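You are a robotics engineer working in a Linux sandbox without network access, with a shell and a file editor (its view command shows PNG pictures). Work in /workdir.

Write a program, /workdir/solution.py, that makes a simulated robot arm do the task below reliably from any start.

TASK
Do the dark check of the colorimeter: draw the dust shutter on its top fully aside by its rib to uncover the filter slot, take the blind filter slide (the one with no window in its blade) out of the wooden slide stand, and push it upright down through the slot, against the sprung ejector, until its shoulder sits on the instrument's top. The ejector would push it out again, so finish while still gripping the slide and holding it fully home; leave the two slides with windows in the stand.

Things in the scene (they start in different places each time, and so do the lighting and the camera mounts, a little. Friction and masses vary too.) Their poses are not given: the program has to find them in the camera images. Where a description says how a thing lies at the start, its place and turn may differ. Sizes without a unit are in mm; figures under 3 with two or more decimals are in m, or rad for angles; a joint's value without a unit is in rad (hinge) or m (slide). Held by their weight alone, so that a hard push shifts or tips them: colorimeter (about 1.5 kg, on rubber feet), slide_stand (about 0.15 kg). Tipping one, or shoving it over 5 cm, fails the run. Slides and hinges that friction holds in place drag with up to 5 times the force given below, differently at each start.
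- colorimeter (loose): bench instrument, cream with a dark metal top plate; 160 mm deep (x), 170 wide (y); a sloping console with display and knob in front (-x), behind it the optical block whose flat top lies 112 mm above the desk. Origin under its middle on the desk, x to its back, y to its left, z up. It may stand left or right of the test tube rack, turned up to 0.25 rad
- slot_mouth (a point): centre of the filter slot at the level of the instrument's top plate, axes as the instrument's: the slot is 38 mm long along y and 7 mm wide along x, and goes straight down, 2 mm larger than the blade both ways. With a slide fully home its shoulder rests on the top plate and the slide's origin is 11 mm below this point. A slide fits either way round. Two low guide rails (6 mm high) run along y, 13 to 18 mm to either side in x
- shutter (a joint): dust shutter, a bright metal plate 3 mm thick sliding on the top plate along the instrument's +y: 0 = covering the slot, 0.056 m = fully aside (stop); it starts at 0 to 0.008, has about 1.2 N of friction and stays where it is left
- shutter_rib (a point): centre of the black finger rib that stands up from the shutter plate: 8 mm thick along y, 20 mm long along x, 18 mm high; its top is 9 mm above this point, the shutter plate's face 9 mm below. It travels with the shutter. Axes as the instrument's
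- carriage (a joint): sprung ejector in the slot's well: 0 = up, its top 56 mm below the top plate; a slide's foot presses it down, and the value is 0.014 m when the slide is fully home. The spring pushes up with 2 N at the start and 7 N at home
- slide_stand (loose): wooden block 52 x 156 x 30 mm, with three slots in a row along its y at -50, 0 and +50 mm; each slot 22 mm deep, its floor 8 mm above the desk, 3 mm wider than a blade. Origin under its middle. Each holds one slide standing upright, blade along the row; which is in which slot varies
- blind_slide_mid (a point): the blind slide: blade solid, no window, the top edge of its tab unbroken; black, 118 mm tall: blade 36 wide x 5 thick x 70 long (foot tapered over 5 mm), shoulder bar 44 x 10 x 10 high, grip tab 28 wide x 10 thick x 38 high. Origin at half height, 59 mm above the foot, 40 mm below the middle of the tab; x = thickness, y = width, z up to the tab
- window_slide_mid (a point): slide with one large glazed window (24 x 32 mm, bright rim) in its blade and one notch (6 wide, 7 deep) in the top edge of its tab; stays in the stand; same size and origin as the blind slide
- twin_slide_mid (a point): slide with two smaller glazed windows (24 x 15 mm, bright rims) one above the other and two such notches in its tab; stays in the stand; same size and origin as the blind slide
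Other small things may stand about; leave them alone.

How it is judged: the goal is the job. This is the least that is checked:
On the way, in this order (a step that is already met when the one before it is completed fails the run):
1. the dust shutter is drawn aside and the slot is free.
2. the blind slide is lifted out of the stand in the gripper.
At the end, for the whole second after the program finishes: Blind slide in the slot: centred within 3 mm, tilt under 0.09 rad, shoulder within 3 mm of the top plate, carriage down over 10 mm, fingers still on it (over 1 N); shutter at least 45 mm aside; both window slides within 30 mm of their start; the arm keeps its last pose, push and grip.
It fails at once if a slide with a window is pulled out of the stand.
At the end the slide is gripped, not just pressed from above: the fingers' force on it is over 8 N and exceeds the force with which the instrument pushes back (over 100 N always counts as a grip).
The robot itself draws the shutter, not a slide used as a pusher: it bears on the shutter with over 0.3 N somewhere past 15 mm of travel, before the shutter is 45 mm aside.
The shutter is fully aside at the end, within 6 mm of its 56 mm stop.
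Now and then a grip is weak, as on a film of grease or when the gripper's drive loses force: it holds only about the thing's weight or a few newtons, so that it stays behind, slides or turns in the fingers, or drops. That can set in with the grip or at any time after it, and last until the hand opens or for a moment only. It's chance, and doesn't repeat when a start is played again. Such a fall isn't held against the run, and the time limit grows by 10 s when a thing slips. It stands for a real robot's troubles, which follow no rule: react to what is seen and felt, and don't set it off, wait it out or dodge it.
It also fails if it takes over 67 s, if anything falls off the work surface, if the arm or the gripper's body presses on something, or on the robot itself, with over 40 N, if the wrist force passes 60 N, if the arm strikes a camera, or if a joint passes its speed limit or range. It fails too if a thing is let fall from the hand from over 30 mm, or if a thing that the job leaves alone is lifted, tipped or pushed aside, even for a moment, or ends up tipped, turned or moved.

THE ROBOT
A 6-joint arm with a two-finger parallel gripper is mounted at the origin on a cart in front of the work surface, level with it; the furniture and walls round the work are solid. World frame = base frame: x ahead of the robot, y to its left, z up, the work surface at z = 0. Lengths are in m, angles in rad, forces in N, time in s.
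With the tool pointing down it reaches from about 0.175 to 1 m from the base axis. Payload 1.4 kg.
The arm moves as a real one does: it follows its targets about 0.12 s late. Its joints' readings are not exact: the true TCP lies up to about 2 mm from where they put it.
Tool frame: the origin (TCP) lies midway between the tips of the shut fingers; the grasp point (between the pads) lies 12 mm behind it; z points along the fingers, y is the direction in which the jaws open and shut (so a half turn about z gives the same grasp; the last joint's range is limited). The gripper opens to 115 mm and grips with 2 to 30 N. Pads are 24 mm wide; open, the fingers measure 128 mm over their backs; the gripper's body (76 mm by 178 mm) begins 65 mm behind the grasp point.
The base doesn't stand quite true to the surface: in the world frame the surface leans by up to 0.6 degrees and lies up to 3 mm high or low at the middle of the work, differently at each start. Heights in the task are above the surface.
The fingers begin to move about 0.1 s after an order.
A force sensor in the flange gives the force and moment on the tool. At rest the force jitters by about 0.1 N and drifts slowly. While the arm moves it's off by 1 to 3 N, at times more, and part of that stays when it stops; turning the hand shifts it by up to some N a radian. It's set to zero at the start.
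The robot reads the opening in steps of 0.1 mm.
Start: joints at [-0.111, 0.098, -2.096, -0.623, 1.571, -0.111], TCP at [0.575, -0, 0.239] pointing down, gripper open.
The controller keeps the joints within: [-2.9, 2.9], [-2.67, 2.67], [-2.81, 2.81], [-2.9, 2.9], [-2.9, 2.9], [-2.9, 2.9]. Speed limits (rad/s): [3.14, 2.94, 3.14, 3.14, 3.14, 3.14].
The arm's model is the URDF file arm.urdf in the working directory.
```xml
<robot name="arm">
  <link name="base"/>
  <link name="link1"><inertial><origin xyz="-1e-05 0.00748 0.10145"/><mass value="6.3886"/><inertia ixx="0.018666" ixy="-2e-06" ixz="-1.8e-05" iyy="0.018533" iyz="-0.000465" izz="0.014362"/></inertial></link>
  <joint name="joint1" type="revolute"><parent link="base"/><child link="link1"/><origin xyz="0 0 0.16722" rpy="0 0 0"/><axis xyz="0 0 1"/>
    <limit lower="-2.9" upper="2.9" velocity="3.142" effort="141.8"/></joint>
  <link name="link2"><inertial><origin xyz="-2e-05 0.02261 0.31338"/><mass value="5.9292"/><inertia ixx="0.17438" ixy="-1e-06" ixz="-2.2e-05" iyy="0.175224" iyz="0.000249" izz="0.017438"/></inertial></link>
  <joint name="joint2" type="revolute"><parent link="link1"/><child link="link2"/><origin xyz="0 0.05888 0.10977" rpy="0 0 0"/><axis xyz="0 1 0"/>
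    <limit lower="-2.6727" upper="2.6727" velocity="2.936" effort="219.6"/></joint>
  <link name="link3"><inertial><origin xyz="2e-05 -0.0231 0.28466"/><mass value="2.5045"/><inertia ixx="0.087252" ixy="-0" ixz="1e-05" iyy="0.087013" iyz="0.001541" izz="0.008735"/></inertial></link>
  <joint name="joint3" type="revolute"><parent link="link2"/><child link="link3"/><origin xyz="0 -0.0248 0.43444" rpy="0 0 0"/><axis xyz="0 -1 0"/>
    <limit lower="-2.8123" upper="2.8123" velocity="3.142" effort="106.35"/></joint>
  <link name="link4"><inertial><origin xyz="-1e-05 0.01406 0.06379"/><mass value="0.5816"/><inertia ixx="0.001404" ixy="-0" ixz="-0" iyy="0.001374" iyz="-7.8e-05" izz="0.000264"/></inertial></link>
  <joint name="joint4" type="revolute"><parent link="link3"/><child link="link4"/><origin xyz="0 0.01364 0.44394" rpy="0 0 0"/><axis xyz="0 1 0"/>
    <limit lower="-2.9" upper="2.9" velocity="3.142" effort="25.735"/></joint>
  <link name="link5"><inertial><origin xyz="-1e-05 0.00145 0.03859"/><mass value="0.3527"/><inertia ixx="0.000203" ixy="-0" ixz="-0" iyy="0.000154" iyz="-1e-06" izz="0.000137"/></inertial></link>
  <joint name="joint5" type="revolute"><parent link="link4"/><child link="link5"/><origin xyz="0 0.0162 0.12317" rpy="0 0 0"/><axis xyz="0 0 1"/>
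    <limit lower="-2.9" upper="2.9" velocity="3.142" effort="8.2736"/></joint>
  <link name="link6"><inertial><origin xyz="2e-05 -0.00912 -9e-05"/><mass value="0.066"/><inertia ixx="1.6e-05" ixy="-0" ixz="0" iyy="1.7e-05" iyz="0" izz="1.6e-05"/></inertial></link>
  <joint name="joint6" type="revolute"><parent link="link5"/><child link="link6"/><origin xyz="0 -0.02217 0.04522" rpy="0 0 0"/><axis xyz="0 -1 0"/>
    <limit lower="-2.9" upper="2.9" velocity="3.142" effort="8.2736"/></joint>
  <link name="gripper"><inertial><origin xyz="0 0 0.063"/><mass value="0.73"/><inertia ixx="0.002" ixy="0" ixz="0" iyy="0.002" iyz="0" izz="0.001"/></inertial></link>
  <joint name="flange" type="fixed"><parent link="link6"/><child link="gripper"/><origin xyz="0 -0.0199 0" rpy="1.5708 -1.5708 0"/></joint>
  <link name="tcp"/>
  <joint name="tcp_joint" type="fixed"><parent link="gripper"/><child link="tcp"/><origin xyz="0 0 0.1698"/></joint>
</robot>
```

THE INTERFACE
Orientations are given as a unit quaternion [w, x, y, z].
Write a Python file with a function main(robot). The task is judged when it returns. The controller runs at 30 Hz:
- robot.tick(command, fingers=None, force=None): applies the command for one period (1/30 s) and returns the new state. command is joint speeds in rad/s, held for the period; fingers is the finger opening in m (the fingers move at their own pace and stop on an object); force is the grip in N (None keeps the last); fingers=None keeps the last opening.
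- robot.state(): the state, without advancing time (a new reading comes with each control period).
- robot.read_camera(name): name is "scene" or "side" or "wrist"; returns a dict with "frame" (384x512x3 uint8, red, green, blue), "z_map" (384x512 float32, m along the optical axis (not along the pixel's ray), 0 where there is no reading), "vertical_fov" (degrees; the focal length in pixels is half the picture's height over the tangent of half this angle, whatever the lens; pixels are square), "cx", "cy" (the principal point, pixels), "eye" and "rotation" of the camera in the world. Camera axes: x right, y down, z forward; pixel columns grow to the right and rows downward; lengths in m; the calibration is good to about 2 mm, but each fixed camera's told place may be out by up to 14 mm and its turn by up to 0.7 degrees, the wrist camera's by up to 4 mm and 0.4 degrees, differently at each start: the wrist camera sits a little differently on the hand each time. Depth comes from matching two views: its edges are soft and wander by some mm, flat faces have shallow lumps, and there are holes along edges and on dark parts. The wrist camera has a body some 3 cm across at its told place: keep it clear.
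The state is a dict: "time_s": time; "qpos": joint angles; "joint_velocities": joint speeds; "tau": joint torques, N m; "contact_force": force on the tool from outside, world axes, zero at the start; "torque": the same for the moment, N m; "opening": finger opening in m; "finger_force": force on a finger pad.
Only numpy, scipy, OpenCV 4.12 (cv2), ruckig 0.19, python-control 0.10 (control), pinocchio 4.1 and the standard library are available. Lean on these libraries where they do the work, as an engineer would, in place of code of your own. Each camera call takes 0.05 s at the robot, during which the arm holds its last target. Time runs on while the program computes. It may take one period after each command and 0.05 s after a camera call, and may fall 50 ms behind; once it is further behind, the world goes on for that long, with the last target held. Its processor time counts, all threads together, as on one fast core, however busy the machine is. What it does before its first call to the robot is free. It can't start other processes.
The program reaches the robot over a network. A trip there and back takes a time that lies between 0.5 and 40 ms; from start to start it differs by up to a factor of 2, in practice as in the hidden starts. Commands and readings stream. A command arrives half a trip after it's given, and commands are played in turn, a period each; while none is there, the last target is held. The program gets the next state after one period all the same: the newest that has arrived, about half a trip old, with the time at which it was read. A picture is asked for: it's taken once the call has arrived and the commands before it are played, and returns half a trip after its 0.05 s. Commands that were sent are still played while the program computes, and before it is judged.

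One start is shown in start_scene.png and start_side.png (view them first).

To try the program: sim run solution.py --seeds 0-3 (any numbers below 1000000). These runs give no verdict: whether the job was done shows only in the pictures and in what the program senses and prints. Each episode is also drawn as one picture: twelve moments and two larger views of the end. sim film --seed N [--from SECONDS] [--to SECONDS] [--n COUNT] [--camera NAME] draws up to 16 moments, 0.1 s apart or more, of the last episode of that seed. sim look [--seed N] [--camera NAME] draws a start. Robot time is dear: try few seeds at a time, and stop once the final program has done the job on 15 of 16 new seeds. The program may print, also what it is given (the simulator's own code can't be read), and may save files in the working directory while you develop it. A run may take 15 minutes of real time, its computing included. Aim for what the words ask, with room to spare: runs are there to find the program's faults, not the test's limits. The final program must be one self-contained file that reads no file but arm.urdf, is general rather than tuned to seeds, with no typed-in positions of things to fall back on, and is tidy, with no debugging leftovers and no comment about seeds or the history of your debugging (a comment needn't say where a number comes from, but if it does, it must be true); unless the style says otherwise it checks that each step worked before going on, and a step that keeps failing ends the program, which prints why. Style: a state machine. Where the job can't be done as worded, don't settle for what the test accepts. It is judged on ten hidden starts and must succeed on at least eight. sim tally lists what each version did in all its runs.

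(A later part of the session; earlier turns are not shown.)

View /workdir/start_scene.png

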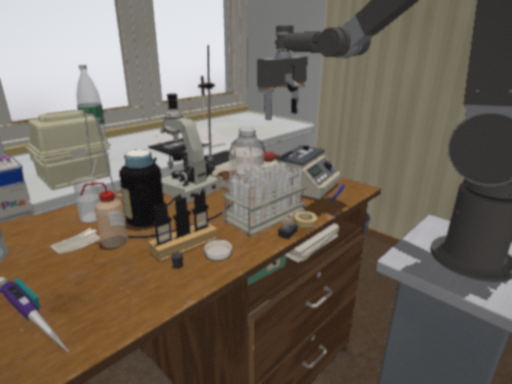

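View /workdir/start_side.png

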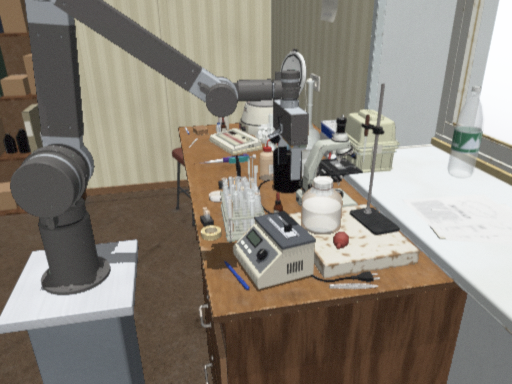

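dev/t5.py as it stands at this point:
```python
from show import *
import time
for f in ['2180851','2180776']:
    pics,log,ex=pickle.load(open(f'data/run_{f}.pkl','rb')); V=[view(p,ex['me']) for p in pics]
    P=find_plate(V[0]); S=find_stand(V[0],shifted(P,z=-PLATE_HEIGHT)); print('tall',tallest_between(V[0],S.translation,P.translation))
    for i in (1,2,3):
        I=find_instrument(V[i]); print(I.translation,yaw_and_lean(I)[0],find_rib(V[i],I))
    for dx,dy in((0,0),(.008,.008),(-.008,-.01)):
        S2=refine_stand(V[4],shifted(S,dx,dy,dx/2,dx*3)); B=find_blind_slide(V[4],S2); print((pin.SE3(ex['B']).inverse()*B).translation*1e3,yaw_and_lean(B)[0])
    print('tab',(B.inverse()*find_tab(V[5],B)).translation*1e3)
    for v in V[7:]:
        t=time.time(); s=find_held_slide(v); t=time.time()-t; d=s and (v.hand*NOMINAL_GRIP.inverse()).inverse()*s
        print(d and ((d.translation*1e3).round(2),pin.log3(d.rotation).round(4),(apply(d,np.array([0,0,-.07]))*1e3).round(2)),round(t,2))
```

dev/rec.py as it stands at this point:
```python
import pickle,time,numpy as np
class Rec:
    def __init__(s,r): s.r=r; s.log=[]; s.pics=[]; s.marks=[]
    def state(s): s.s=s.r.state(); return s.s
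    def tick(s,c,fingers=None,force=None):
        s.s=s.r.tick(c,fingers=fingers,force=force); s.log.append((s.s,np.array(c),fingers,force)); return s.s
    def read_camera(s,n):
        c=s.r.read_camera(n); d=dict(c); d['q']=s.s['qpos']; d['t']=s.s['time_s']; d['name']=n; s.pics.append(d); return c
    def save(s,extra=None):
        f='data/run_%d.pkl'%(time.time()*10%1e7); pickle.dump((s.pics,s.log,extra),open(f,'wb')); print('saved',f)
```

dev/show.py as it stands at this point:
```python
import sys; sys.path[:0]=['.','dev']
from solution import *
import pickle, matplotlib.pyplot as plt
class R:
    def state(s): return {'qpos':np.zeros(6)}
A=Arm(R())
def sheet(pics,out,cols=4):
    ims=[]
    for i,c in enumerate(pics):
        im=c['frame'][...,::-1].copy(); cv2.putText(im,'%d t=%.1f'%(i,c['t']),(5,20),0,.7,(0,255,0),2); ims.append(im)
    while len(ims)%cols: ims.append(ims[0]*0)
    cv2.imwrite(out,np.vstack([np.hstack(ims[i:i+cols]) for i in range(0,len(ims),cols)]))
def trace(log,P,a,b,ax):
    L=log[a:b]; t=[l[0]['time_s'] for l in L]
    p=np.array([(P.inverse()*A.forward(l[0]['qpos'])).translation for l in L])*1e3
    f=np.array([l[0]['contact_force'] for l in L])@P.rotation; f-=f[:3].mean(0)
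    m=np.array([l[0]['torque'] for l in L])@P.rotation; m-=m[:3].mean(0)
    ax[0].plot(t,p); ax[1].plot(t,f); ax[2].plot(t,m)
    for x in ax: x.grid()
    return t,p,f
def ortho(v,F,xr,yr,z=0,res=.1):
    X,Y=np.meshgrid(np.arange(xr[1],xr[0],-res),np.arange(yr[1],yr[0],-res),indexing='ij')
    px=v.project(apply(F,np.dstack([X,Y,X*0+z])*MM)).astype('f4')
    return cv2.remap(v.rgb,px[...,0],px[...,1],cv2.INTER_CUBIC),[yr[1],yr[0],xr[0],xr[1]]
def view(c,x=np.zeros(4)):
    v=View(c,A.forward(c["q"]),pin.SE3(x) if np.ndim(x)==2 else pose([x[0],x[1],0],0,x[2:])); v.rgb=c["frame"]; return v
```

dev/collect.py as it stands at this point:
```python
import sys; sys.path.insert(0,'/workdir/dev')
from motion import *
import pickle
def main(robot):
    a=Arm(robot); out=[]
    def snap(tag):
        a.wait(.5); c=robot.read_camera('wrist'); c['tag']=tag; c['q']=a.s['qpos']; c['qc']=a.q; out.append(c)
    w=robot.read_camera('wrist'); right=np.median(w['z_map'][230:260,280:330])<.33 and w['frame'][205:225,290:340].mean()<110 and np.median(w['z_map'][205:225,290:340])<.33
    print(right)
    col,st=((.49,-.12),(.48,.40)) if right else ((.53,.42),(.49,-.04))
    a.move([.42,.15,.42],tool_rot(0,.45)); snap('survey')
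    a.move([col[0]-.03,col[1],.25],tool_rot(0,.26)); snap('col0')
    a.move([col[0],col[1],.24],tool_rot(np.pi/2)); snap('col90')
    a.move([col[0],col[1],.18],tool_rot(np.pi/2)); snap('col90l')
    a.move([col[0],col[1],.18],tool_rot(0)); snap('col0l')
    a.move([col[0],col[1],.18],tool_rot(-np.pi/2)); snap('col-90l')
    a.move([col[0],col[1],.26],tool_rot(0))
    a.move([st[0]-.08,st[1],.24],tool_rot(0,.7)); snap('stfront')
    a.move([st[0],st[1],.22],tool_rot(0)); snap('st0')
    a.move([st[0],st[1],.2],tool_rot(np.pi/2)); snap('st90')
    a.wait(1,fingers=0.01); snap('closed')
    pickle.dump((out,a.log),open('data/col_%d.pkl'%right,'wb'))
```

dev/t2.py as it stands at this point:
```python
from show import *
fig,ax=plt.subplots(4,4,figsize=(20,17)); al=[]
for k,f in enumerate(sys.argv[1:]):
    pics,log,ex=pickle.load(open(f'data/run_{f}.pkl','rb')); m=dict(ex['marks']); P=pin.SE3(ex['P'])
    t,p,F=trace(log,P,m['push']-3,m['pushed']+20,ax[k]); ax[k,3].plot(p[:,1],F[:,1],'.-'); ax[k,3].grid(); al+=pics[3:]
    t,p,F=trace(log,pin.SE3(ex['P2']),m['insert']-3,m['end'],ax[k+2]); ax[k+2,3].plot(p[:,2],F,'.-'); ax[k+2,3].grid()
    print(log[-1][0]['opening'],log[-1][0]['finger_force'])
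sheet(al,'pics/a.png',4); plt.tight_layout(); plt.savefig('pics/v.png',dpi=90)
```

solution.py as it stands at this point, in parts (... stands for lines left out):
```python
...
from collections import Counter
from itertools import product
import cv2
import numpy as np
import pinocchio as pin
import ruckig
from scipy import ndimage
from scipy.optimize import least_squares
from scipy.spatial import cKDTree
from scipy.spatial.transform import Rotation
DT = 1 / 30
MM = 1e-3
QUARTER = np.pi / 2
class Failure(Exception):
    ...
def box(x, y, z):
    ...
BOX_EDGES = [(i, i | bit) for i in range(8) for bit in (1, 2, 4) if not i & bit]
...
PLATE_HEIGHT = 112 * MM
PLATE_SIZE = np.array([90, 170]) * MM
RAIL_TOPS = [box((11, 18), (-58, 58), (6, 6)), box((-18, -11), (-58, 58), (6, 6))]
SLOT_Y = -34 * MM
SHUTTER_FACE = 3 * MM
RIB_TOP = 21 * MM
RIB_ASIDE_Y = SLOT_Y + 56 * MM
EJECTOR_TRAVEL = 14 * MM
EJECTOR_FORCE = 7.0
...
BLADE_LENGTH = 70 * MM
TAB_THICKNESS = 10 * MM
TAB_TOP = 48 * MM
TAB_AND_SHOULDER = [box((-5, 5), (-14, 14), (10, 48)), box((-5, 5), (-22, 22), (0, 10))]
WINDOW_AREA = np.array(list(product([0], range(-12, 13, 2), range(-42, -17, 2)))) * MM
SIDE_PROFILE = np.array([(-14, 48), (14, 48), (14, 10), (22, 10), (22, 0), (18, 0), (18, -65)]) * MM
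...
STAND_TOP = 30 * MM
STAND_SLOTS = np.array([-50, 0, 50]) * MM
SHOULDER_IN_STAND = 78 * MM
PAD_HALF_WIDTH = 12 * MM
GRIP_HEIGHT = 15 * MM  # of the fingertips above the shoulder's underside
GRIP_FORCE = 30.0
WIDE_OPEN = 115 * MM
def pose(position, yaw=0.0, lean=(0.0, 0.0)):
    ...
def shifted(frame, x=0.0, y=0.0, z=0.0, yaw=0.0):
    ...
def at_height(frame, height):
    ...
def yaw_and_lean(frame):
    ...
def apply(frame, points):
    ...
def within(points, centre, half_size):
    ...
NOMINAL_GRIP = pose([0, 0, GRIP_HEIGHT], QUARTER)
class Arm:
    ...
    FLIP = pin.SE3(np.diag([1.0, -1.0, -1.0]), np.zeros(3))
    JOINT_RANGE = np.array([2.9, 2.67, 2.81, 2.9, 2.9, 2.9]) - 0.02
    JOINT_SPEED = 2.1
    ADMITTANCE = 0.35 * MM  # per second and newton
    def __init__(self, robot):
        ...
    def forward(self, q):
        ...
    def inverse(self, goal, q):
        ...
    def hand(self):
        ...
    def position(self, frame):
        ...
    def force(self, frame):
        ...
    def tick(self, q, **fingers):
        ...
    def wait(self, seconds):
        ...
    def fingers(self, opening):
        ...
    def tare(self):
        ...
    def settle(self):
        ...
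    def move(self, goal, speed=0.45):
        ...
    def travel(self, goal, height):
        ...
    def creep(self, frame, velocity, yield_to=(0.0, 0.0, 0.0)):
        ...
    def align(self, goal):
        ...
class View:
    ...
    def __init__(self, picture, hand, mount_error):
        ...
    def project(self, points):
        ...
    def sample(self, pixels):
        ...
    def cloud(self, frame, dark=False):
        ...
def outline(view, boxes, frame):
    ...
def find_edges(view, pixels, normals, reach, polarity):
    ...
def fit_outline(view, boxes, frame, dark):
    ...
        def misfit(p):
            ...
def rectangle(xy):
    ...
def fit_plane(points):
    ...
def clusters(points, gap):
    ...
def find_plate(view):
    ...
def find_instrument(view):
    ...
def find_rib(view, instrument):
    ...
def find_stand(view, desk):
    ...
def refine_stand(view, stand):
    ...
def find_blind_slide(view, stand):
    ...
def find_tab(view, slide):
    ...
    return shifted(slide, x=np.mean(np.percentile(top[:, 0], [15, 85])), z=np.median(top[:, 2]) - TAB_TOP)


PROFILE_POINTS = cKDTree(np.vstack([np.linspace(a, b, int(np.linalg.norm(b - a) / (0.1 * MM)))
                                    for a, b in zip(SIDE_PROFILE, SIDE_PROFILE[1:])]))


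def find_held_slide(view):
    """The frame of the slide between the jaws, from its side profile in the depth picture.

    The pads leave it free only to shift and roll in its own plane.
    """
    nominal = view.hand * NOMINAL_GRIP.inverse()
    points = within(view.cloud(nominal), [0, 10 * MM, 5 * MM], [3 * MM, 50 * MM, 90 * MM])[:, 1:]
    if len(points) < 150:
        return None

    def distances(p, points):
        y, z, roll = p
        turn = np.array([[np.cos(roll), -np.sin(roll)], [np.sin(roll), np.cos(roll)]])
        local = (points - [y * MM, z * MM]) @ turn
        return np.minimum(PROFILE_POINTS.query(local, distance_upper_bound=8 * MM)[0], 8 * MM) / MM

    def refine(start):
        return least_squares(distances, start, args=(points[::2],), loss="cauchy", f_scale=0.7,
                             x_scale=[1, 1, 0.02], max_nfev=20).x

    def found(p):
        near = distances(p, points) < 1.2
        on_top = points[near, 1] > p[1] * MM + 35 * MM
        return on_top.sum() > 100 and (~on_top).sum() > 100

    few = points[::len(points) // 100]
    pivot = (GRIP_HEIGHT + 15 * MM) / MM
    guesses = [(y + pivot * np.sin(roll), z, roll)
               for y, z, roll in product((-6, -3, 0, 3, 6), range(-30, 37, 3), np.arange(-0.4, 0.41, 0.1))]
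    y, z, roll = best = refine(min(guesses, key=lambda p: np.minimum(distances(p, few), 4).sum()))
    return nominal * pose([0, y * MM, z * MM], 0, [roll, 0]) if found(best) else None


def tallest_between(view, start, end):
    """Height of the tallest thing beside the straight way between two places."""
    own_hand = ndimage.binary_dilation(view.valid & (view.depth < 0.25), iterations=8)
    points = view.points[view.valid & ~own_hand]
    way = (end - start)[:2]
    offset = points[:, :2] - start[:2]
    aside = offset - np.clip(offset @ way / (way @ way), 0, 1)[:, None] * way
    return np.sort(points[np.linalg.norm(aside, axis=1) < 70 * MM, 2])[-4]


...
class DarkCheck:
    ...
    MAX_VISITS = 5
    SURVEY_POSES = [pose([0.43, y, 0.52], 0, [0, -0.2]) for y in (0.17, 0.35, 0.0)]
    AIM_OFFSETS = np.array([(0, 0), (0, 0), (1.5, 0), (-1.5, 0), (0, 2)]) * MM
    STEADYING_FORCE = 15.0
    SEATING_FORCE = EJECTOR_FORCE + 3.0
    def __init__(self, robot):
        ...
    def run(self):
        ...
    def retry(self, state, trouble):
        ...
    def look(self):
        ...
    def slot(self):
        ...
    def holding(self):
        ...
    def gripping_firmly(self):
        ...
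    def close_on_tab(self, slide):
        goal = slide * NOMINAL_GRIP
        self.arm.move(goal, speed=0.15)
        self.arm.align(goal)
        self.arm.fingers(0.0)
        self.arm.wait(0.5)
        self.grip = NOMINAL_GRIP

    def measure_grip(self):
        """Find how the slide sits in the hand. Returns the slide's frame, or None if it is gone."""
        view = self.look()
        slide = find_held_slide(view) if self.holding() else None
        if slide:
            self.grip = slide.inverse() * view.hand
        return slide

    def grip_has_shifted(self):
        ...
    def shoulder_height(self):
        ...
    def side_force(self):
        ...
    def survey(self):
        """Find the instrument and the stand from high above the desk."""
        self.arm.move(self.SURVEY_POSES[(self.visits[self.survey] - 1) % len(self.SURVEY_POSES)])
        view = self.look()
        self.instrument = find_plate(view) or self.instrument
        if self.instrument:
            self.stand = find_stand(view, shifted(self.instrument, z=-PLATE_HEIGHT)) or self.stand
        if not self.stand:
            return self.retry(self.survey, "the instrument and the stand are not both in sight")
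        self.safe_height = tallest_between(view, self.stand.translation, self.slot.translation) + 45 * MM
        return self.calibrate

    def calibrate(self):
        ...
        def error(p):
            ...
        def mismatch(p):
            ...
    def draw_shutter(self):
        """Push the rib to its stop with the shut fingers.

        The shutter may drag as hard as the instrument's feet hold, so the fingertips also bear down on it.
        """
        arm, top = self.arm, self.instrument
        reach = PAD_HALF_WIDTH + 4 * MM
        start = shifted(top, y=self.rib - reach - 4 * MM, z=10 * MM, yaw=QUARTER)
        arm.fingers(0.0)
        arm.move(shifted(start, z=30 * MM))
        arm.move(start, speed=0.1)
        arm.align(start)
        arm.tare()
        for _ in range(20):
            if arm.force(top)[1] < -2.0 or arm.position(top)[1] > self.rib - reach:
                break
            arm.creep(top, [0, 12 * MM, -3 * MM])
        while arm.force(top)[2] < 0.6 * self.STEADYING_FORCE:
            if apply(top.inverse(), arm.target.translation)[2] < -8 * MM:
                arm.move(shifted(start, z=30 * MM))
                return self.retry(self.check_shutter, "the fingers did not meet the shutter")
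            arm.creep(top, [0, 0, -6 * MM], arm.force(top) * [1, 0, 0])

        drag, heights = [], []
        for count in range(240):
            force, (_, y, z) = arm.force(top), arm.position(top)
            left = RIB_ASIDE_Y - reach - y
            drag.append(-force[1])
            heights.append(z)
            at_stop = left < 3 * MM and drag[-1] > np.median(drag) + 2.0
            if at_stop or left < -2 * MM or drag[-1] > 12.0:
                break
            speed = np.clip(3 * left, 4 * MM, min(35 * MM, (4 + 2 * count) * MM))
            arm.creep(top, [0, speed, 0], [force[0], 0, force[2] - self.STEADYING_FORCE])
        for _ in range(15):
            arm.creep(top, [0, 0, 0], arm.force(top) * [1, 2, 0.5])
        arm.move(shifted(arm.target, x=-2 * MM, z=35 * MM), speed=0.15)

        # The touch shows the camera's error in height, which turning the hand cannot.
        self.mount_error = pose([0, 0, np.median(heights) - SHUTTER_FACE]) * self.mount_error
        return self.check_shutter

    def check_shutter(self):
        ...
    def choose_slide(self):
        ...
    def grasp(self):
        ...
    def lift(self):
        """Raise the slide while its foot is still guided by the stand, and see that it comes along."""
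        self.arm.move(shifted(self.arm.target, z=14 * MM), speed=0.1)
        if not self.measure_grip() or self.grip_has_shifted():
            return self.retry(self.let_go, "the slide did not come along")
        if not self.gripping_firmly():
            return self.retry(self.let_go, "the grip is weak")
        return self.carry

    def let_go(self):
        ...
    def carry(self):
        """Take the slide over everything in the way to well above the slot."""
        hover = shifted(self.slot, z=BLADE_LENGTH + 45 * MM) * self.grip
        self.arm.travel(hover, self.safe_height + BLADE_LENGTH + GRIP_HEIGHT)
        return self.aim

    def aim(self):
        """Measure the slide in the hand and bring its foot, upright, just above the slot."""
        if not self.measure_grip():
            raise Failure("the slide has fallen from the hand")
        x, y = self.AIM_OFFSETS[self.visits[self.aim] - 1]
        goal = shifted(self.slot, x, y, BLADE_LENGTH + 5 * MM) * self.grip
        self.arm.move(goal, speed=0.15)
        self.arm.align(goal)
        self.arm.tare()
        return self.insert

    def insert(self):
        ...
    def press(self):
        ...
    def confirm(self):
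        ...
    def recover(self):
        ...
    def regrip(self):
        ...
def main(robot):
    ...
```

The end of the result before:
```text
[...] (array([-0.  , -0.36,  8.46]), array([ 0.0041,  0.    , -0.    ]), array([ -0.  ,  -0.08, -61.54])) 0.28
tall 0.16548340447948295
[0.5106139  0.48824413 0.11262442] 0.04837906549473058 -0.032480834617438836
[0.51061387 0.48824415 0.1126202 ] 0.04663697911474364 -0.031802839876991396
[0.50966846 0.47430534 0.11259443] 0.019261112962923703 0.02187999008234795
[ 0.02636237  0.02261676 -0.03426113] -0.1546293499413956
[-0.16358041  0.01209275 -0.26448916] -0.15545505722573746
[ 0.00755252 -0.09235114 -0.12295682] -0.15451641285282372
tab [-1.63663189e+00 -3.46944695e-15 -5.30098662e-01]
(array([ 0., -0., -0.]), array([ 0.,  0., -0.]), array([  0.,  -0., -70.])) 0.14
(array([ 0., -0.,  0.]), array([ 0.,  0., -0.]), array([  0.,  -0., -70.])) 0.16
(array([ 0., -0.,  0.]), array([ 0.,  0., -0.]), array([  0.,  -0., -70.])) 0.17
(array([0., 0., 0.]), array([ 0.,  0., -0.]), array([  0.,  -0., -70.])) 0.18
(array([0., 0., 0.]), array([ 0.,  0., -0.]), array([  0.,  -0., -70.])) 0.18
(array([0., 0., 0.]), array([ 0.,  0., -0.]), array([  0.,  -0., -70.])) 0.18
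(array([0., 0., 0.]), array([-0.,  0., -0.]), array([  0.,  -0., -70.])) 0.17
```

```bash
cd /workdir; python - <<'E'
s=open('solution.py').read()
a=s.index("    def refine(start):"); b=s.index("def tallest_between")
s=s[:a]+'''    pivot = (GRIP_HEIGHT + 15 * MM) / MM
    guesses = [(y + pivot * np.sin(roll), z, roll)
               for y, z, roll in product((-6, -3, 0, 3, 6), range(-30, 37, 3), np.linspace(-0.4, 0.4, 9))]
    few = points[::len(points) // 100]
    guess = np.array(min(guesses, key=lambda p: np.minimum(distances(p, few), 4).sum()))
    y, z, roll = best = guess + least_squares(lambda p: distances(guess + p, points), np.zeros(3), loss="cauchy",
                                              f_scale=0.7, x_scale=[1, 1, 0.02], max_nfev=25).x
    high = points[distances(best, points) < 1.2, 1] > z * MM + 35 * MM
    if min(high.sum(), (~high).sum()) < 100:
        return None
    return nominal * pose([0, y * MM, z * MM], 0, [roll, 0])


'''+s[b:]
s=s.replace("self.slot.translation) + 45 * MM","self.slot.translation) + 55 * MM")
open('solution.py','w').write(s)
E
python dev/t5.py
cat > dev/run.py <<'E'
import sys; sys.path[:0]=['/workdir','/workdir/dev']
import solution as S
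from rec import Rec
def main(robot):
    robot=Rec(robot); job=S.DarkCheck(robot)
    try: job.run(); print('DONE')
    except S.Failure as e: print('STOPPED',e)
    finally:
        ev=[];last=None
        for s,_,f,_ in robot.log:
            if abs(s['opening']-.01)<.0015 and (last is None or abs(s['finger_force']-last)>1.5): ev.append((round(s['time_s'],1),round(s['finger_force'],1))); last=s['finger_force']
        print('pad force',ev)
        robot.save({'me':job.mount_error.homogeneous,'P':job.instrument and job.instrument.homogeneous,'B':job.slide and job.slide.homogeneous})
E
sim run dev/run.py --seeds 2-5
```

```text
tall 0.16768203613770116
[ 0.48265757 -0.12987152  0.10920256] -0.20097137601403625 -0.02698017916656119
[ 0.48265757 -0.12987151  0.10920216] -0.20146517257710428 -0.026386641869762386
[ 0.4822318  -0.12684187  0.10922607] -0.1930708053331087 0.02176203577463405
[-0.00375706 -0.0671624   0.02908146] -0.21165126198329118
[-0.15565571 -0.06021069 -0.20542267] -0.211790610022339
[-0.0738109  -0.09814371 -0.0948861 ] -0.21172782358737335
tab [-2.73300730e-01 -1.11022302e-13 -7.85178833e-01]
(array([ 0.  , -0.36,  0.39]), array([-0.004,  0.   , -0.   ]), array([  0.  ,  -0.65, -69.61])) 0.19
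(array([ 0.  , -0.62,  0.39]), array([-0.0079,  0.    , -0.    ]), array([  0.  ,  -1.17, -69.61])) 0.19
(array([ 0.  , -0.5 ,  0.36]), array([-0.0051,  0.    , -0.    ]), array([  0.  ,  -0.86, -69.64])) 0.25
(array([ 0.  , -0.52,  0.44]), array([-0.0059,  0.    , -0.    ]), array([  0.  ,  -0.93, -69.55])) 0.21
(array([ 0.  , -0.39,  0.52]), array([-0.0033,  0.    , -0.    ]), array([  0.  ,  -0.62, -69.48])) 0.27
(array([-0.  , -0.39,  0.46]), array([-0.0056,  0.    , -0.    ]), array([ -0.  ,  -0.78, -69.54])) 0.23
(array([ 0.  , -0.4 ,  8.44]), array([ 0.0031,  0.    , -0.    ]), array([  0.  ,  -0.18, -61.55])) 0.18
tall 0.16548340447948295
[0.5106139  0.48824413 0.11262442] 0.04837906549473058 -0.032480834617438836
[0.51061387 0.48824415 0.1126202 ] 0.04663697911474364 -0.031802839876991396
[0.50966846 0.47430534 0.11259443] 0.019261112962923703 0.02187999008234795
[ 0.02636237  0.02261676 -0.03426113] -0.1546293499413956
[-0.16358041  0.01209275 -0.26448916] -0.15545505722573746
[ 0.00755252 -0.09235114 -0.12295682] -0.15451641285282372
tab [-1.63663189e+00 -3.46944695e-15 -5.30098662e-01]
(array([ 0.  , -0.93,  0.12]), array([ 0.0108,  0.    , -0.    ]), array([  0.  ,  -0.17, -69.88])) 0.2
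(array([ 0.  , -1.24,  0.15]), array([ 0.0008,  0.    , -0.    ]), array([  0.  ,  -1.19, -69.85])) 0.2
(array([-0.  , -1.05,  0.19]), array([ 0.0004,  0.    , -0.    ]), array([ -0.  ,  -1.02, -69.81])) 0.2
(array([ 0.  , -1.2 ,  0.08]), array([ 0.0014,  0.    , -0.    ]), array([  0.  ,  -1.1 , -69.92])) 0.21
(array([ 0.  , -1.32,  0.11]), array([-0.0009,  0.    , -0.    ]), array([  0.  ,  -1.38, -69.89])) 0.24
(array([ 0.  , -1.37,  0.16]), array([ 0.0019,  0.    , -0.    ]), array([  0.  ,  -1.24, -69.84])) 0.22
(array([ 0.  , -1.31,  0.1 ]), array([ 0.0041,  0.    , -0.    ]), array([  0.  ,  -1.02, -69.9 ])) 0.23
seed 2: ran (32.75 s, 0.47 s of it while the program computed)
  peaks (forces smoothed over 0.04 s; joint_speed as a share of its limit): {'wrist_N': 22.01, 'joint_speed': 0.66}
  printed:
      0.0 s  survey
      1.5 s  calibrate
      5.8 s  draw_shutter
     12.9 s  check_shutter
     13.7 s  choose_slide
     17.0 s  grasp
     20.8 s  lift
     21.4 s  carry
     24.8 s  aim
     26.8 s  insert
     29.0 s  press
     30.9 s  confirm
             shoulder at [ 0.4  0.7 -0.5] mm, tilt 0.022 rad, push 11.6 N, grip 30.0 N
    DONE
    pad force [(6.7, 0.0), (20.6, 30.0)]
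    saved data/run_2184857.pkl
seed 3: ran (33.17 s, 0.36 s of it while the program computed)
  peaks (forces smoothed over 0.04 s; joint_speed as a share of its limit): {'wrist_N': 19.28, 'joint_speed': 0.66}
  printed:
      0.0 s  survey
      1.5 s  calibrate
      5.9 s  draw_shutter
     13.3 s  check_shutter
     14.2 s  choose_slide
     17.3 s  grasp
     21.2 s  lift
     21.9 s  carry
     25.4 s  aim
     27.3 s  insert
     29.5 s  press
     31.4 s  confirm
             shoulder at [ 0.3  0.8 -0.5] mm, tilt 0.018 rad, push 10.8 N, grip 30.0 N
    DONE
    pad force [(6.8, 0.0), (21.0, 30.0)]
    saved data/run_2184884.pkl
seed 4: ran (33.01 s, 0.47 s of it while the program computed)
  peaks (forces smoothed over 0.04 s; joint_speed as a share of its limit): {'wrist_N': 19.88, 'joint_speed': 0.66}
  printed:
      0.0 s  survey
      1.5 s  calibrate
      5.8 s  draw_shutter
     12.8 s  check_shutter
     13.6 s  choose_slide
     17.0 s  grasp
     20.8 s  lift
     21.4 s  carry
     25.0 s  aim
     27.0 s  insert
     29.2 s  press
     31.4 s  confirm
             shoulder at [ 0.4  0.6 -1.1] mm, tilt 0.018 rad, push 10.9 N, grip 30.0 N
    DONE
    pad force [(6.6, 0.0), (20.6, 30.0), (21.0, 16.9), (21.1, 5.8), (21.1, 4.0), (21.2, 30.0)]
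    saved data/run_2184927.pkl
seed 5: ran (32.46 s, 0.38 s of it while the program computed)
  peaks (forces smoothed over 0.04 s; joint_speed as a share of its limit): {'wrist_N': 18.0, 'joint_speed': 0.66}
  printed:
      0.0 s  survey
      1.5 s  calibrate
      5.9 s  draw_shutter
     12.5 s  check_shutter
     13.4 s  choose_slide
     16.7 s  grasp
     20.4 s  lift
     21.2 s  carry
     24.5 s  aim
     26.5 s  insert
     28.7 s  press
     30.7 s  confirm
             shoulder at [ 0.2  0.7 -0.6] mm, tilt 0.013 rad, push 10.9 N, grip 30.0 N
    DONE
    pad force [(6.8, 0.0), (20.2, 30.0)]
    saved data/run_2184902.pkl
seed 2 drawn, picture: /workdir/pics/film_12_2.png
seed 3 drawn, picture: /workdir/pics/film_12_3.png
seed 4 drawn, picture: /workdir/pics/film_12_4.png
seed 5 drawn, picture: /workdir/pics/film_12_5.png
4 run
```

```bash
cd /workdir; cat > dev/t6.py <<'E'
from show import *
n=len(sys.argv)-1
fig,ax=plt.subplots(n,4,figsize=(22,4.5*n),squeeze=False)
for k,f in enumerate(sys.argv[1:]):
    pics,log,ex=pickle.load(open(f'data/run_{f}.pkl','rb')); P=pin.SE3(ex['P'])
    t=np.array([l[0]['time_s'] for l in log]); p=np.array([(P.inverse()*A.forward(l[0]['qpos'])).translation for l in log])*1e3
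    F=np.array([l[0]['contact_force'] for l in log])@P.rotation
    m=(t>7.5)&(t<14); ax[k,0].plot(t[m],F[m]-F[m][0]); ax[k,0].plot(t[m],np.clip(p[m],-20,20),':')
    m=(t>19)&(t<23); ax[k,1].plot(t[m],F[m]-F[m][0])
    m=t>t[-1]-5; ax[k,2].plot(t[m],F[m]-F[m][0]); ax[k,3].plot(t[m],np.clip(p[m]-[0,-34,15],-3,3))
    for a in ax[k]: a.grid()
    print(f,np.round(np.array(ex['me'])[:3,3]*1e3,2))
    for c in pics[6:]:
        v=view(c,ex['me']); s=find_held_slide(v); d=s and (v.hand*NOMINAL_GRIP.inverse()).inverse()*s
        print('  ',c['t'],d and ((d.translation*1e3).round(2),pin.log3(d.rotation).round(4)[0]))
plt.tight_layout(); plt.savefig('pics/v.png',dpi=88)
E
python dev/t6.py 2184857 2184884 2184927 2184902
```

View /workdir/pics/v.png

View /workdir/pics/film_12_4.png

```text
2184857 [ 1.82  1.2  -0.11]
   21.35 (array([-0.  , -0.05,  1.28]), np.float64(0.0054))
   25.125 (array([ 0.  , -0.26,  1.34]), np.float64(-0.003))
   31.1083 (array([0.  , 0.37, 1.27]), np.float64(0.0191))
2184884 [-1.54  0.62 -2.37]
   21.9167 (array([ 0.  , -1.33,  1.17]), np.float64(0.0005))
   25.6 (array([ 0.  , -1.18,  1.21]), np.float64(0.002))
   31.625 (array([ 0.  , -0.62,  1.06]), np.float64(0.0177))
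2184927 [-2.13  0.62  0.86]
   21.3583 (array([-0.  , -0.08, -1.98]), np.float64(-0.0036))
   25.2583 (array([-0.  , -0.37, -1.88]), np.float64(-0.0047))
   31.5583 (array([ 0.  ,  0.27, -1.96]), np.float64(0.0132))
2184902 [-4.14  1.55  0.48]
   21.1583 (array([ 0.  , -0.6 ,  1.22]), np.float64(-0.0036))
   24.775 (array([-0.  , -0.85,  1.18]), np.float64(-0.0061))
   30.925 (array([-0.  , -0.38,  1.21]), np.float64(0.0047))
```

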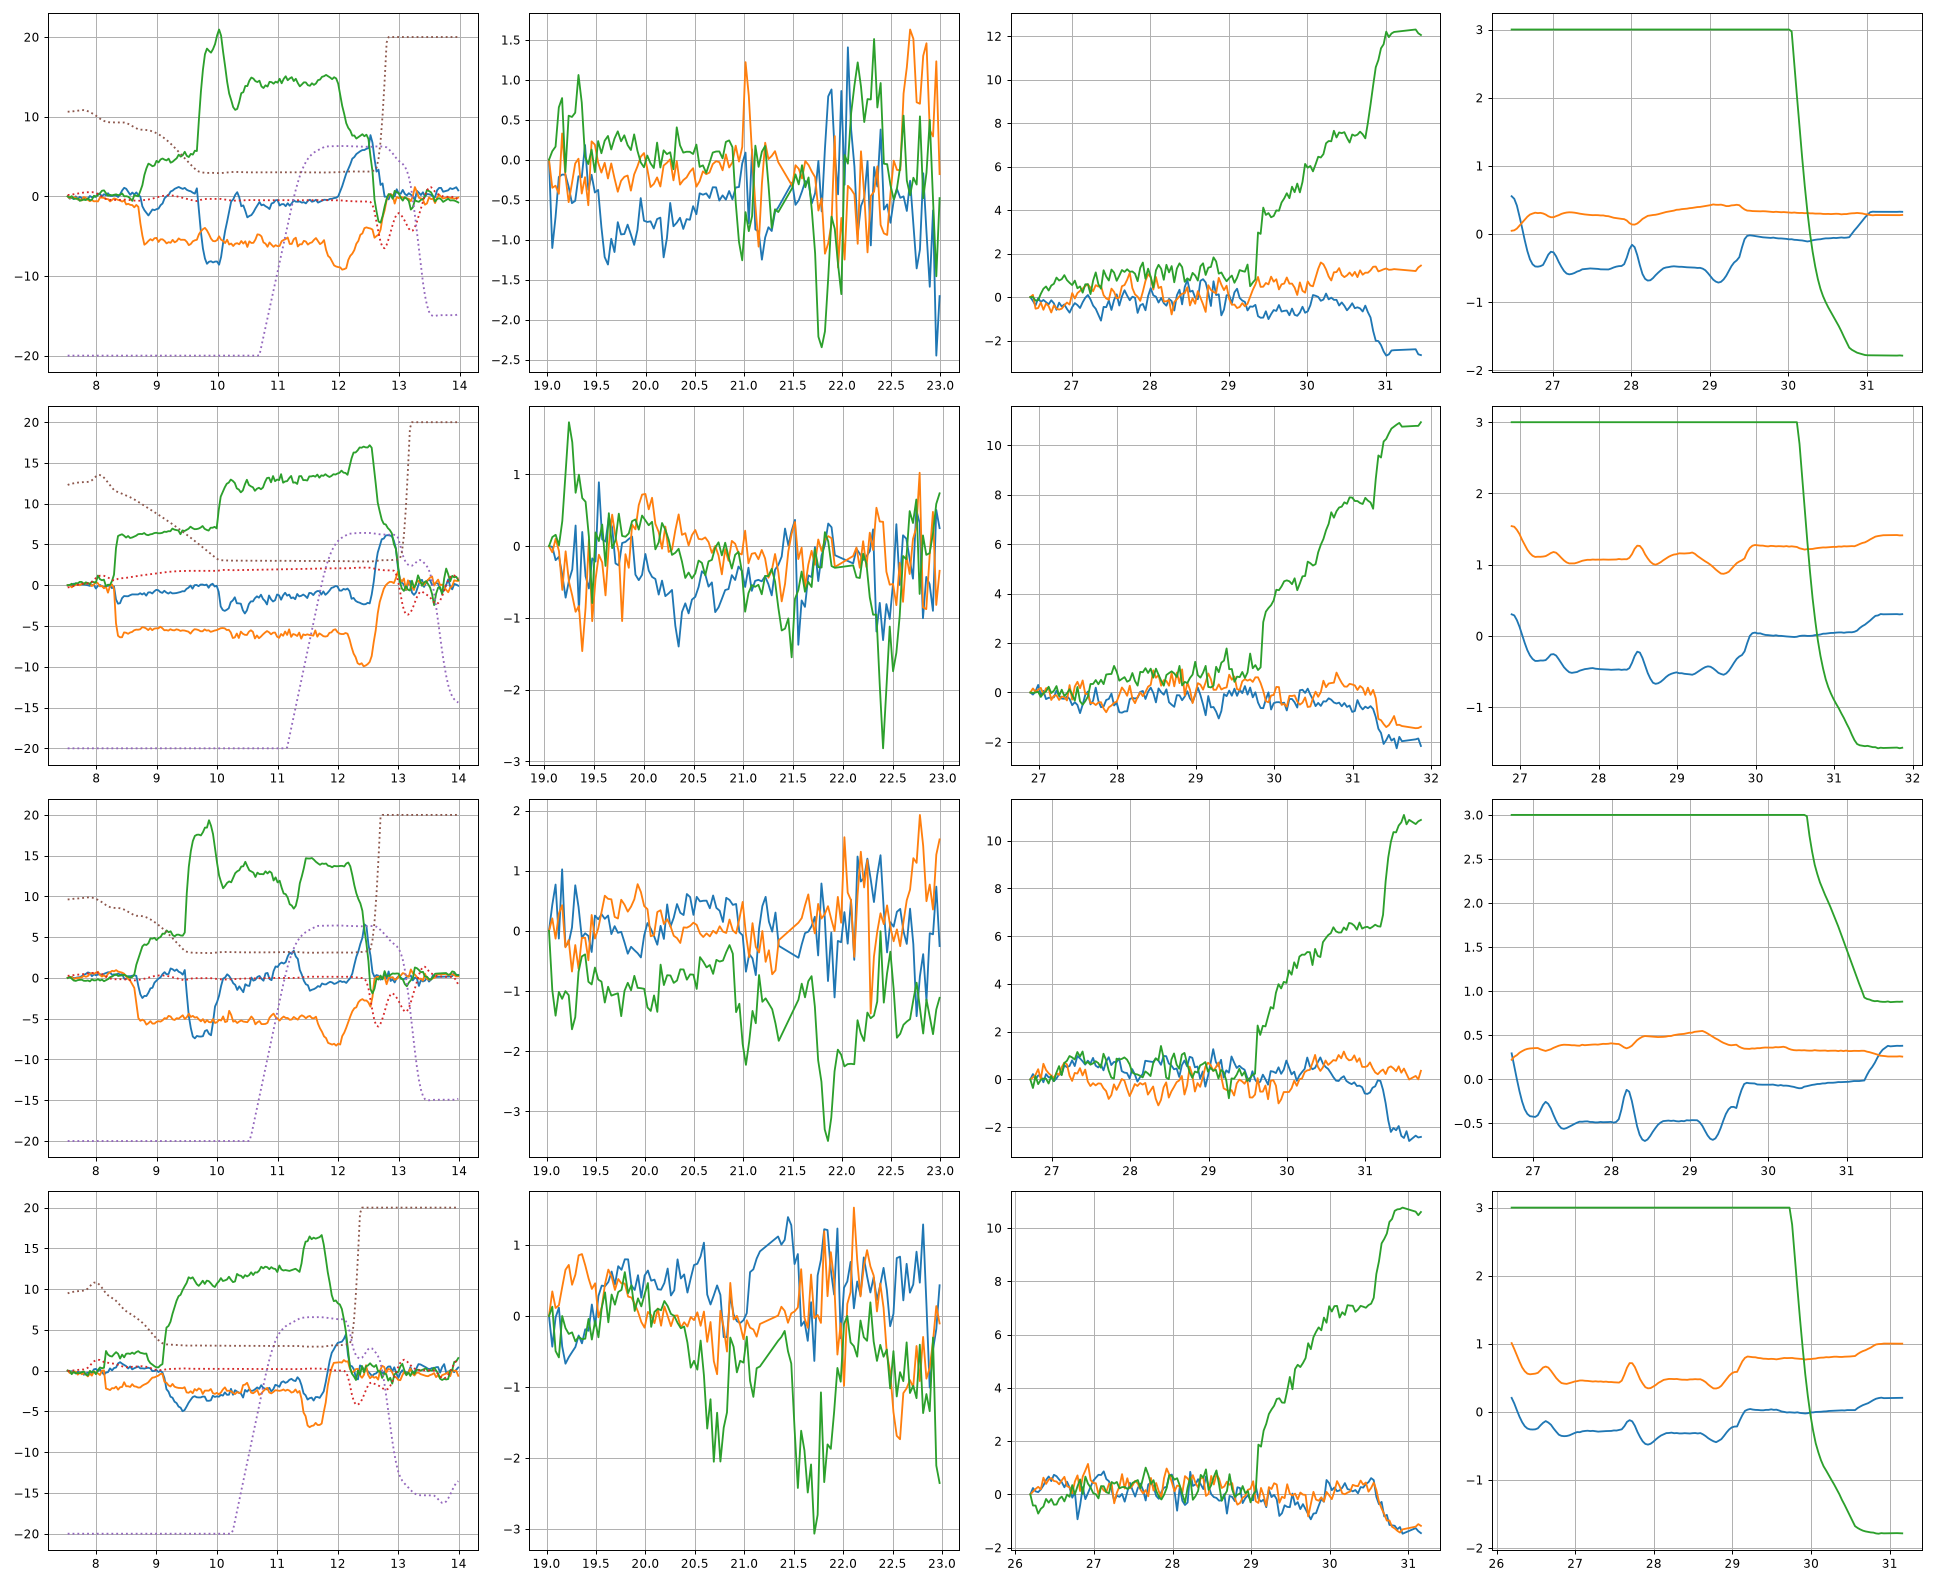

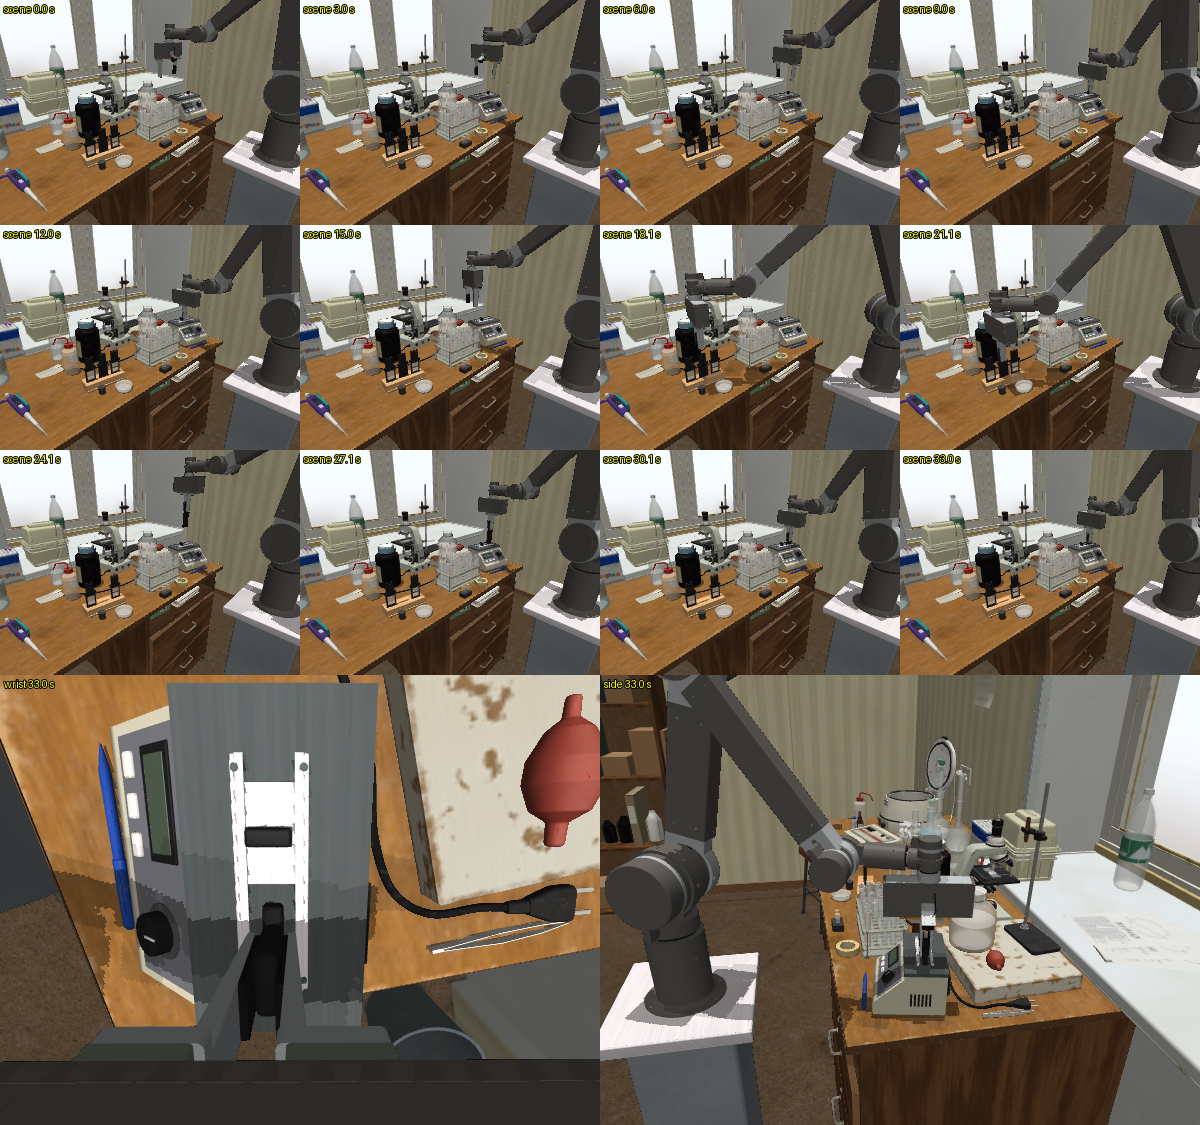

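```bash
cd /workdir; python - <<'E'
s=open('solution.py').read()
def rep(a,b,n=1):
    global s
    assert s.count(a)==n,(a,s.count(a)); s=s.replace(a,b)
rep("def find_held_slide(view):","def find_held_slide(view, floor):")
rep("The pads leave it free only to shift and roll in its own plane.","The pads leave it free only to shift and roll in its own plane. Points below the height floor are left out.")
rep("    points = within(view.cloud(nominal), [0, 10 * MM, 5 * MM], [3 * MM, 50 * MM, 90 * MM])[:, 1:]","    points = apply(nominal.inverse(), view.points[view.valid & (view.points[..., 2] > floor)])\n    points = within(points, [0, 10 * MM, 5 * MM], [3 * MM, 50 * MM, 90 * MM])[:, 1:]")
rep("def measure_grip(self):","def measure_grip(self, above):")
rep('"""Find how the slide sits in the hand. Returns the slide\'s frame, or None if it is gone."""','"""Find how the slide sits in the hand, above a surface. Returns its frame, or None if it is gone."""')
rep("find_held_slide(view) if","find_held_slide(view, above.translation[2] + 7 * MM) if")
rep("if not self.measure_grip() or self.grip_has_shifted():","if not self.measure_grip(shifted(self.stand, z=STAND_TOP)) or self.grip_has_shifted():")
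s=s.replace("self.measure_grip()","self.measure_grip(self.slot)")
rep("""            arm.creep(top, [0, 0, 0], arm.force(top) * [1, 2, 0.5])
        arm.move(shifted(arm.target, x=-2 * MM, z=35 * MM), speed=0.15)""","""            arm.creep(top, [0, 0, 0], arm.force(top) * [1, 2, 0.5])
        for _ in range(12):
            arm.creep(top, [0, -2 * MM, 15 * MM], arm.force(top) * [1, 0, 0])
        arm.move(shifted(arm.target, x=-2 * MM, z=30 * MM), speed=0.15)""")
rep("""        self.arm.travel(hover,""","""        self.arm.move(shifted(self.arm.target, z=14 * MM), speed=0.1)
        self.arm.travel(hover,""")
open('solution.py','w').write(s)
E
sim run dev/run.py --seeds 6-15 | grep -vE "^ +[0-9.]+ s  (survey|calibrate|draw_sh|check_sh|choose)|printed|drawn"
```

```text
seed 6: ran (38.2 s, 0.22 s of it while the program computed)
  peaks (forces smoothed over 0.04 s; joint_speed as a share of its limit): {'wrist_N': 20.44, 'joint_speed': 0.66}
     17.8 s  grasp
     21.4 s  lift
             the grip is weak
     22.0 s  let_go
     22.9 s  grasp
     25.9 s  lift
     26.5 s  carry
     30.2 s  aim
     32.1 s  insert
     34.4 s  press
     36.5 s  confirm
             shoulder at [ 0.4 -0.  -0.9] mm, tilt 0.007 rad, push 11.6 N, grip 30.0 N
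    DONE
    pad force [(6.5, 0.0), (21.2, 30.0), (21.4, 24.9), (21.4, 23.1), (25.7, 0.0), (25.7, 30.0)]
    saved data/run_2186530.pkl
seed 7: ran (33.57 s, 0.21 s of it while the program computed)
  peaks (forces smoothed over 0.04 s; joint_speed as a share of its limit): {'wrist_N': 18.12, 'joint_speed': 0.66}
     17.4 s  grasp
     21.3 s  lift
     22.1 s  carry
     25.9 s  aim
     27.8 s  insert
     30.0 s  press
     31.9 s  confirm
             shoulder at [ 0.2  0.5 -0.4] mm, tilt 0.008 rad, push 12.3 N, grip 30.0 N
    DONE
    pad force [(6.6, 0.0), (21.1, 30.0)]
    saved data/run_2186450.pkl
seed 8: ran (32.92 s, 0.35 s of it while the program computed)
  peaks (forces smoothed over 0.04 s; joint_speed as a share of its limit): {'wrist_N': 18.66, 'joint_speed': 0.66}
     17.2 s  grasp
     20.8 s  lift
     21.4 s  carry
     25.2 s  aim
     27.1 s  insert
     29.4 s  press
     31.2 s  confirm
             shoulder at [ 0.8 -1.1  0.3] mm, tilt 0.006 rad, push 11.8 N, grip 30.0 N
    DONE
    pad force [(6.6, 0.0), (20.6, 30.0)]
    saved data/run_2186472.pkl
seed 9: ran (34.86 s, 0.2 s of it while the program computed)
  peaks (forces smoothed over 0.04 s; joint_speed as a share of its limit): {'wrist_N': 17.22, 'joint_speed': 0.66}
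             the instrument and the stand are not both in sight
     18.5 s  grasp
     22.4 s  lift
     23.1 s  carry
     26.7 s  aim
     28.6 s  insert
     30.8 s  press
     33.1 s  confirm
             shoulder at [ 0.7  0.3 -1. ] mm, tilt 0.010 rad, push 10.4 N, grip 30.0 N
    DONE
    pad force [(7.6, 0.0), (22.2, 30.0)]
    saved data/run_2186513.pkl
seed 10: ran (33.3 s, 0.32 s of it while the program computed)
  peaks (forces smoothed over 0.04 s; joint_speed as a share of its limit): {'wrist_N': 21.9, 'joint_speed': 0.66}
     17.3 s  grasp
     20.9 s  lift
     21.5 s  carry
     25.4 s  aim
     27.3 s  insert
     29.6 s  press
     31.6 s  confirm
             shoulder at [ 0.5  0.1 -0.7] mm, tilt 0.005 rad, push 11.4 N, grip 30.0 N
    DONE
    pad force [(6.5, 0.0), (20.7, 30.0)]
    saved data/run_2187132.pkl
seed 11: ran (32.07 s, 0.23 s of it while the program computed)
  peaks (forces smoothed over 0.04 s; joint_speed as a share of its limit): {'wrist_N': 19.46, 'joint_speed': 0.66}
     16.5 s  grasp
     20.2 s  lift
     20.8 s  carry
     24.7 s  aim
     26.5 s  insert
     28.7 s  press
     30.3 s  confirm
             shoulder at [ 0.4 -0.1  0.2] mm, tilt 0.007 rad, push 11.6 N, grip 30.0 N
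    DONE
    pad force [(6.6, 0.0), (20.0, 30.0), (21.9, 9.5), (21.9, 5.8), (22.1, 30.0)]
    saved data/run_2187276.pkl
seed 12: ran (43.79 s, 0.37 s of it while the program computed)
  peaks (forces smoothed over 0.04 s; joint_speed as a share of its limit): {'wrist_N': 19.49, 'joint_speed': 0.66}
     17.8 s  grasp
     21.6 s  lift
             the grip is weak
     22.4 s  let_go
     23.5 s  grasp
     26.6 s  lift
             the grip is weak
     27.4 s  let_go
     28.5 s  grasp
     31.7 s  lift
     32.4 s  carry
     36.1 s  aim
     38.0 s  insert
     40.2 s  press
     42.1 s  confirm
             shoulder at [ 0.1  0.3 -0.2] mm, tilt 0.005 rad, push 11.5 N, grip 30.0 N
    DONE
    pad force [(6.8, 0.0), (21.4, 30.0), (22.2, 23.5), (22.3, 15.2), (22.3, 13.7), (26.4, 0.0), (26.4, 30.0), (26.6, 22.5), (26.6, 11.3), (26.7, 9.6), (31.4, 0.0), (31.5, 30.0)]
    saved data/run_2187538.pkl
seed 13: ran (33.22 s, 0.17 s of it while the program computed)
  peaks (forces smoothed over 0.04 s; joint_speed as a share of its limit): {'wrist_N': 18.72, 'joint_speed': 0.66}
     17.0 s  grasp
     20.9 s  lift
     21.7 s  carry
     25.2 s  aim
     27.2 s  insert
     29.4 s  press
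     31.5 s  confirm
             shoulder at [ 0.3  0.6 -0.7] mm, tilt 0.012 rad, push 12.0 N, grip 30.0 N
    DONE
    pad force [(6.7, 0.0), (20.7, 30.0)]
    saved data/run_2187347.pkl
seed 14: ran (34.41 s, 0.31 s of it while the program computed)
  peaks (forces smoothed over 0.04 s; joint_speed as a share of its limit): {'wrist_N': 18.18, 'joint_speed': 0.66}
             the instrument and the stand are not both in sight
     18.1 s  grasp
     21.9 s  lift
     22.7 s  carry
     26.4 s  aim
     28.3 s  insert
     30.6 s  press
     32.7 s  confirm
             shoulder at [ 0.4  0.1 -0.8] mm, tilt 0.006 rad, push 11.1 N, grip 30.0 N
    DONE
    pad force [(7.6, 0.0), (21.8, 30.0)]
    saved data/run_2187874.pkl
seed 15: ran (34.6 s, 0.32 s of it while the program computed)
  peaks (forces smoothed over 0.04 s; joint_speed as a share of its limit): {'wrist_N': 20.64, 'joint_speed': 0.66}
     18.2 s  grasp
     21.8 s  lift
     22.4 s  carry
     26.5 s  aim
     28.6 s  insert
     30.9 s  press
     32.8 s  confirm
             shoulder at [ 0.7  0.5 -0.5] mm, tilt 0.008 rad, push 11.6 N, grip 30.0 N
    DONE
    pad force [(6.5, 0.0), (21.6, 30.0)]
    saved data/run_2188033.pkl
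10 run
```

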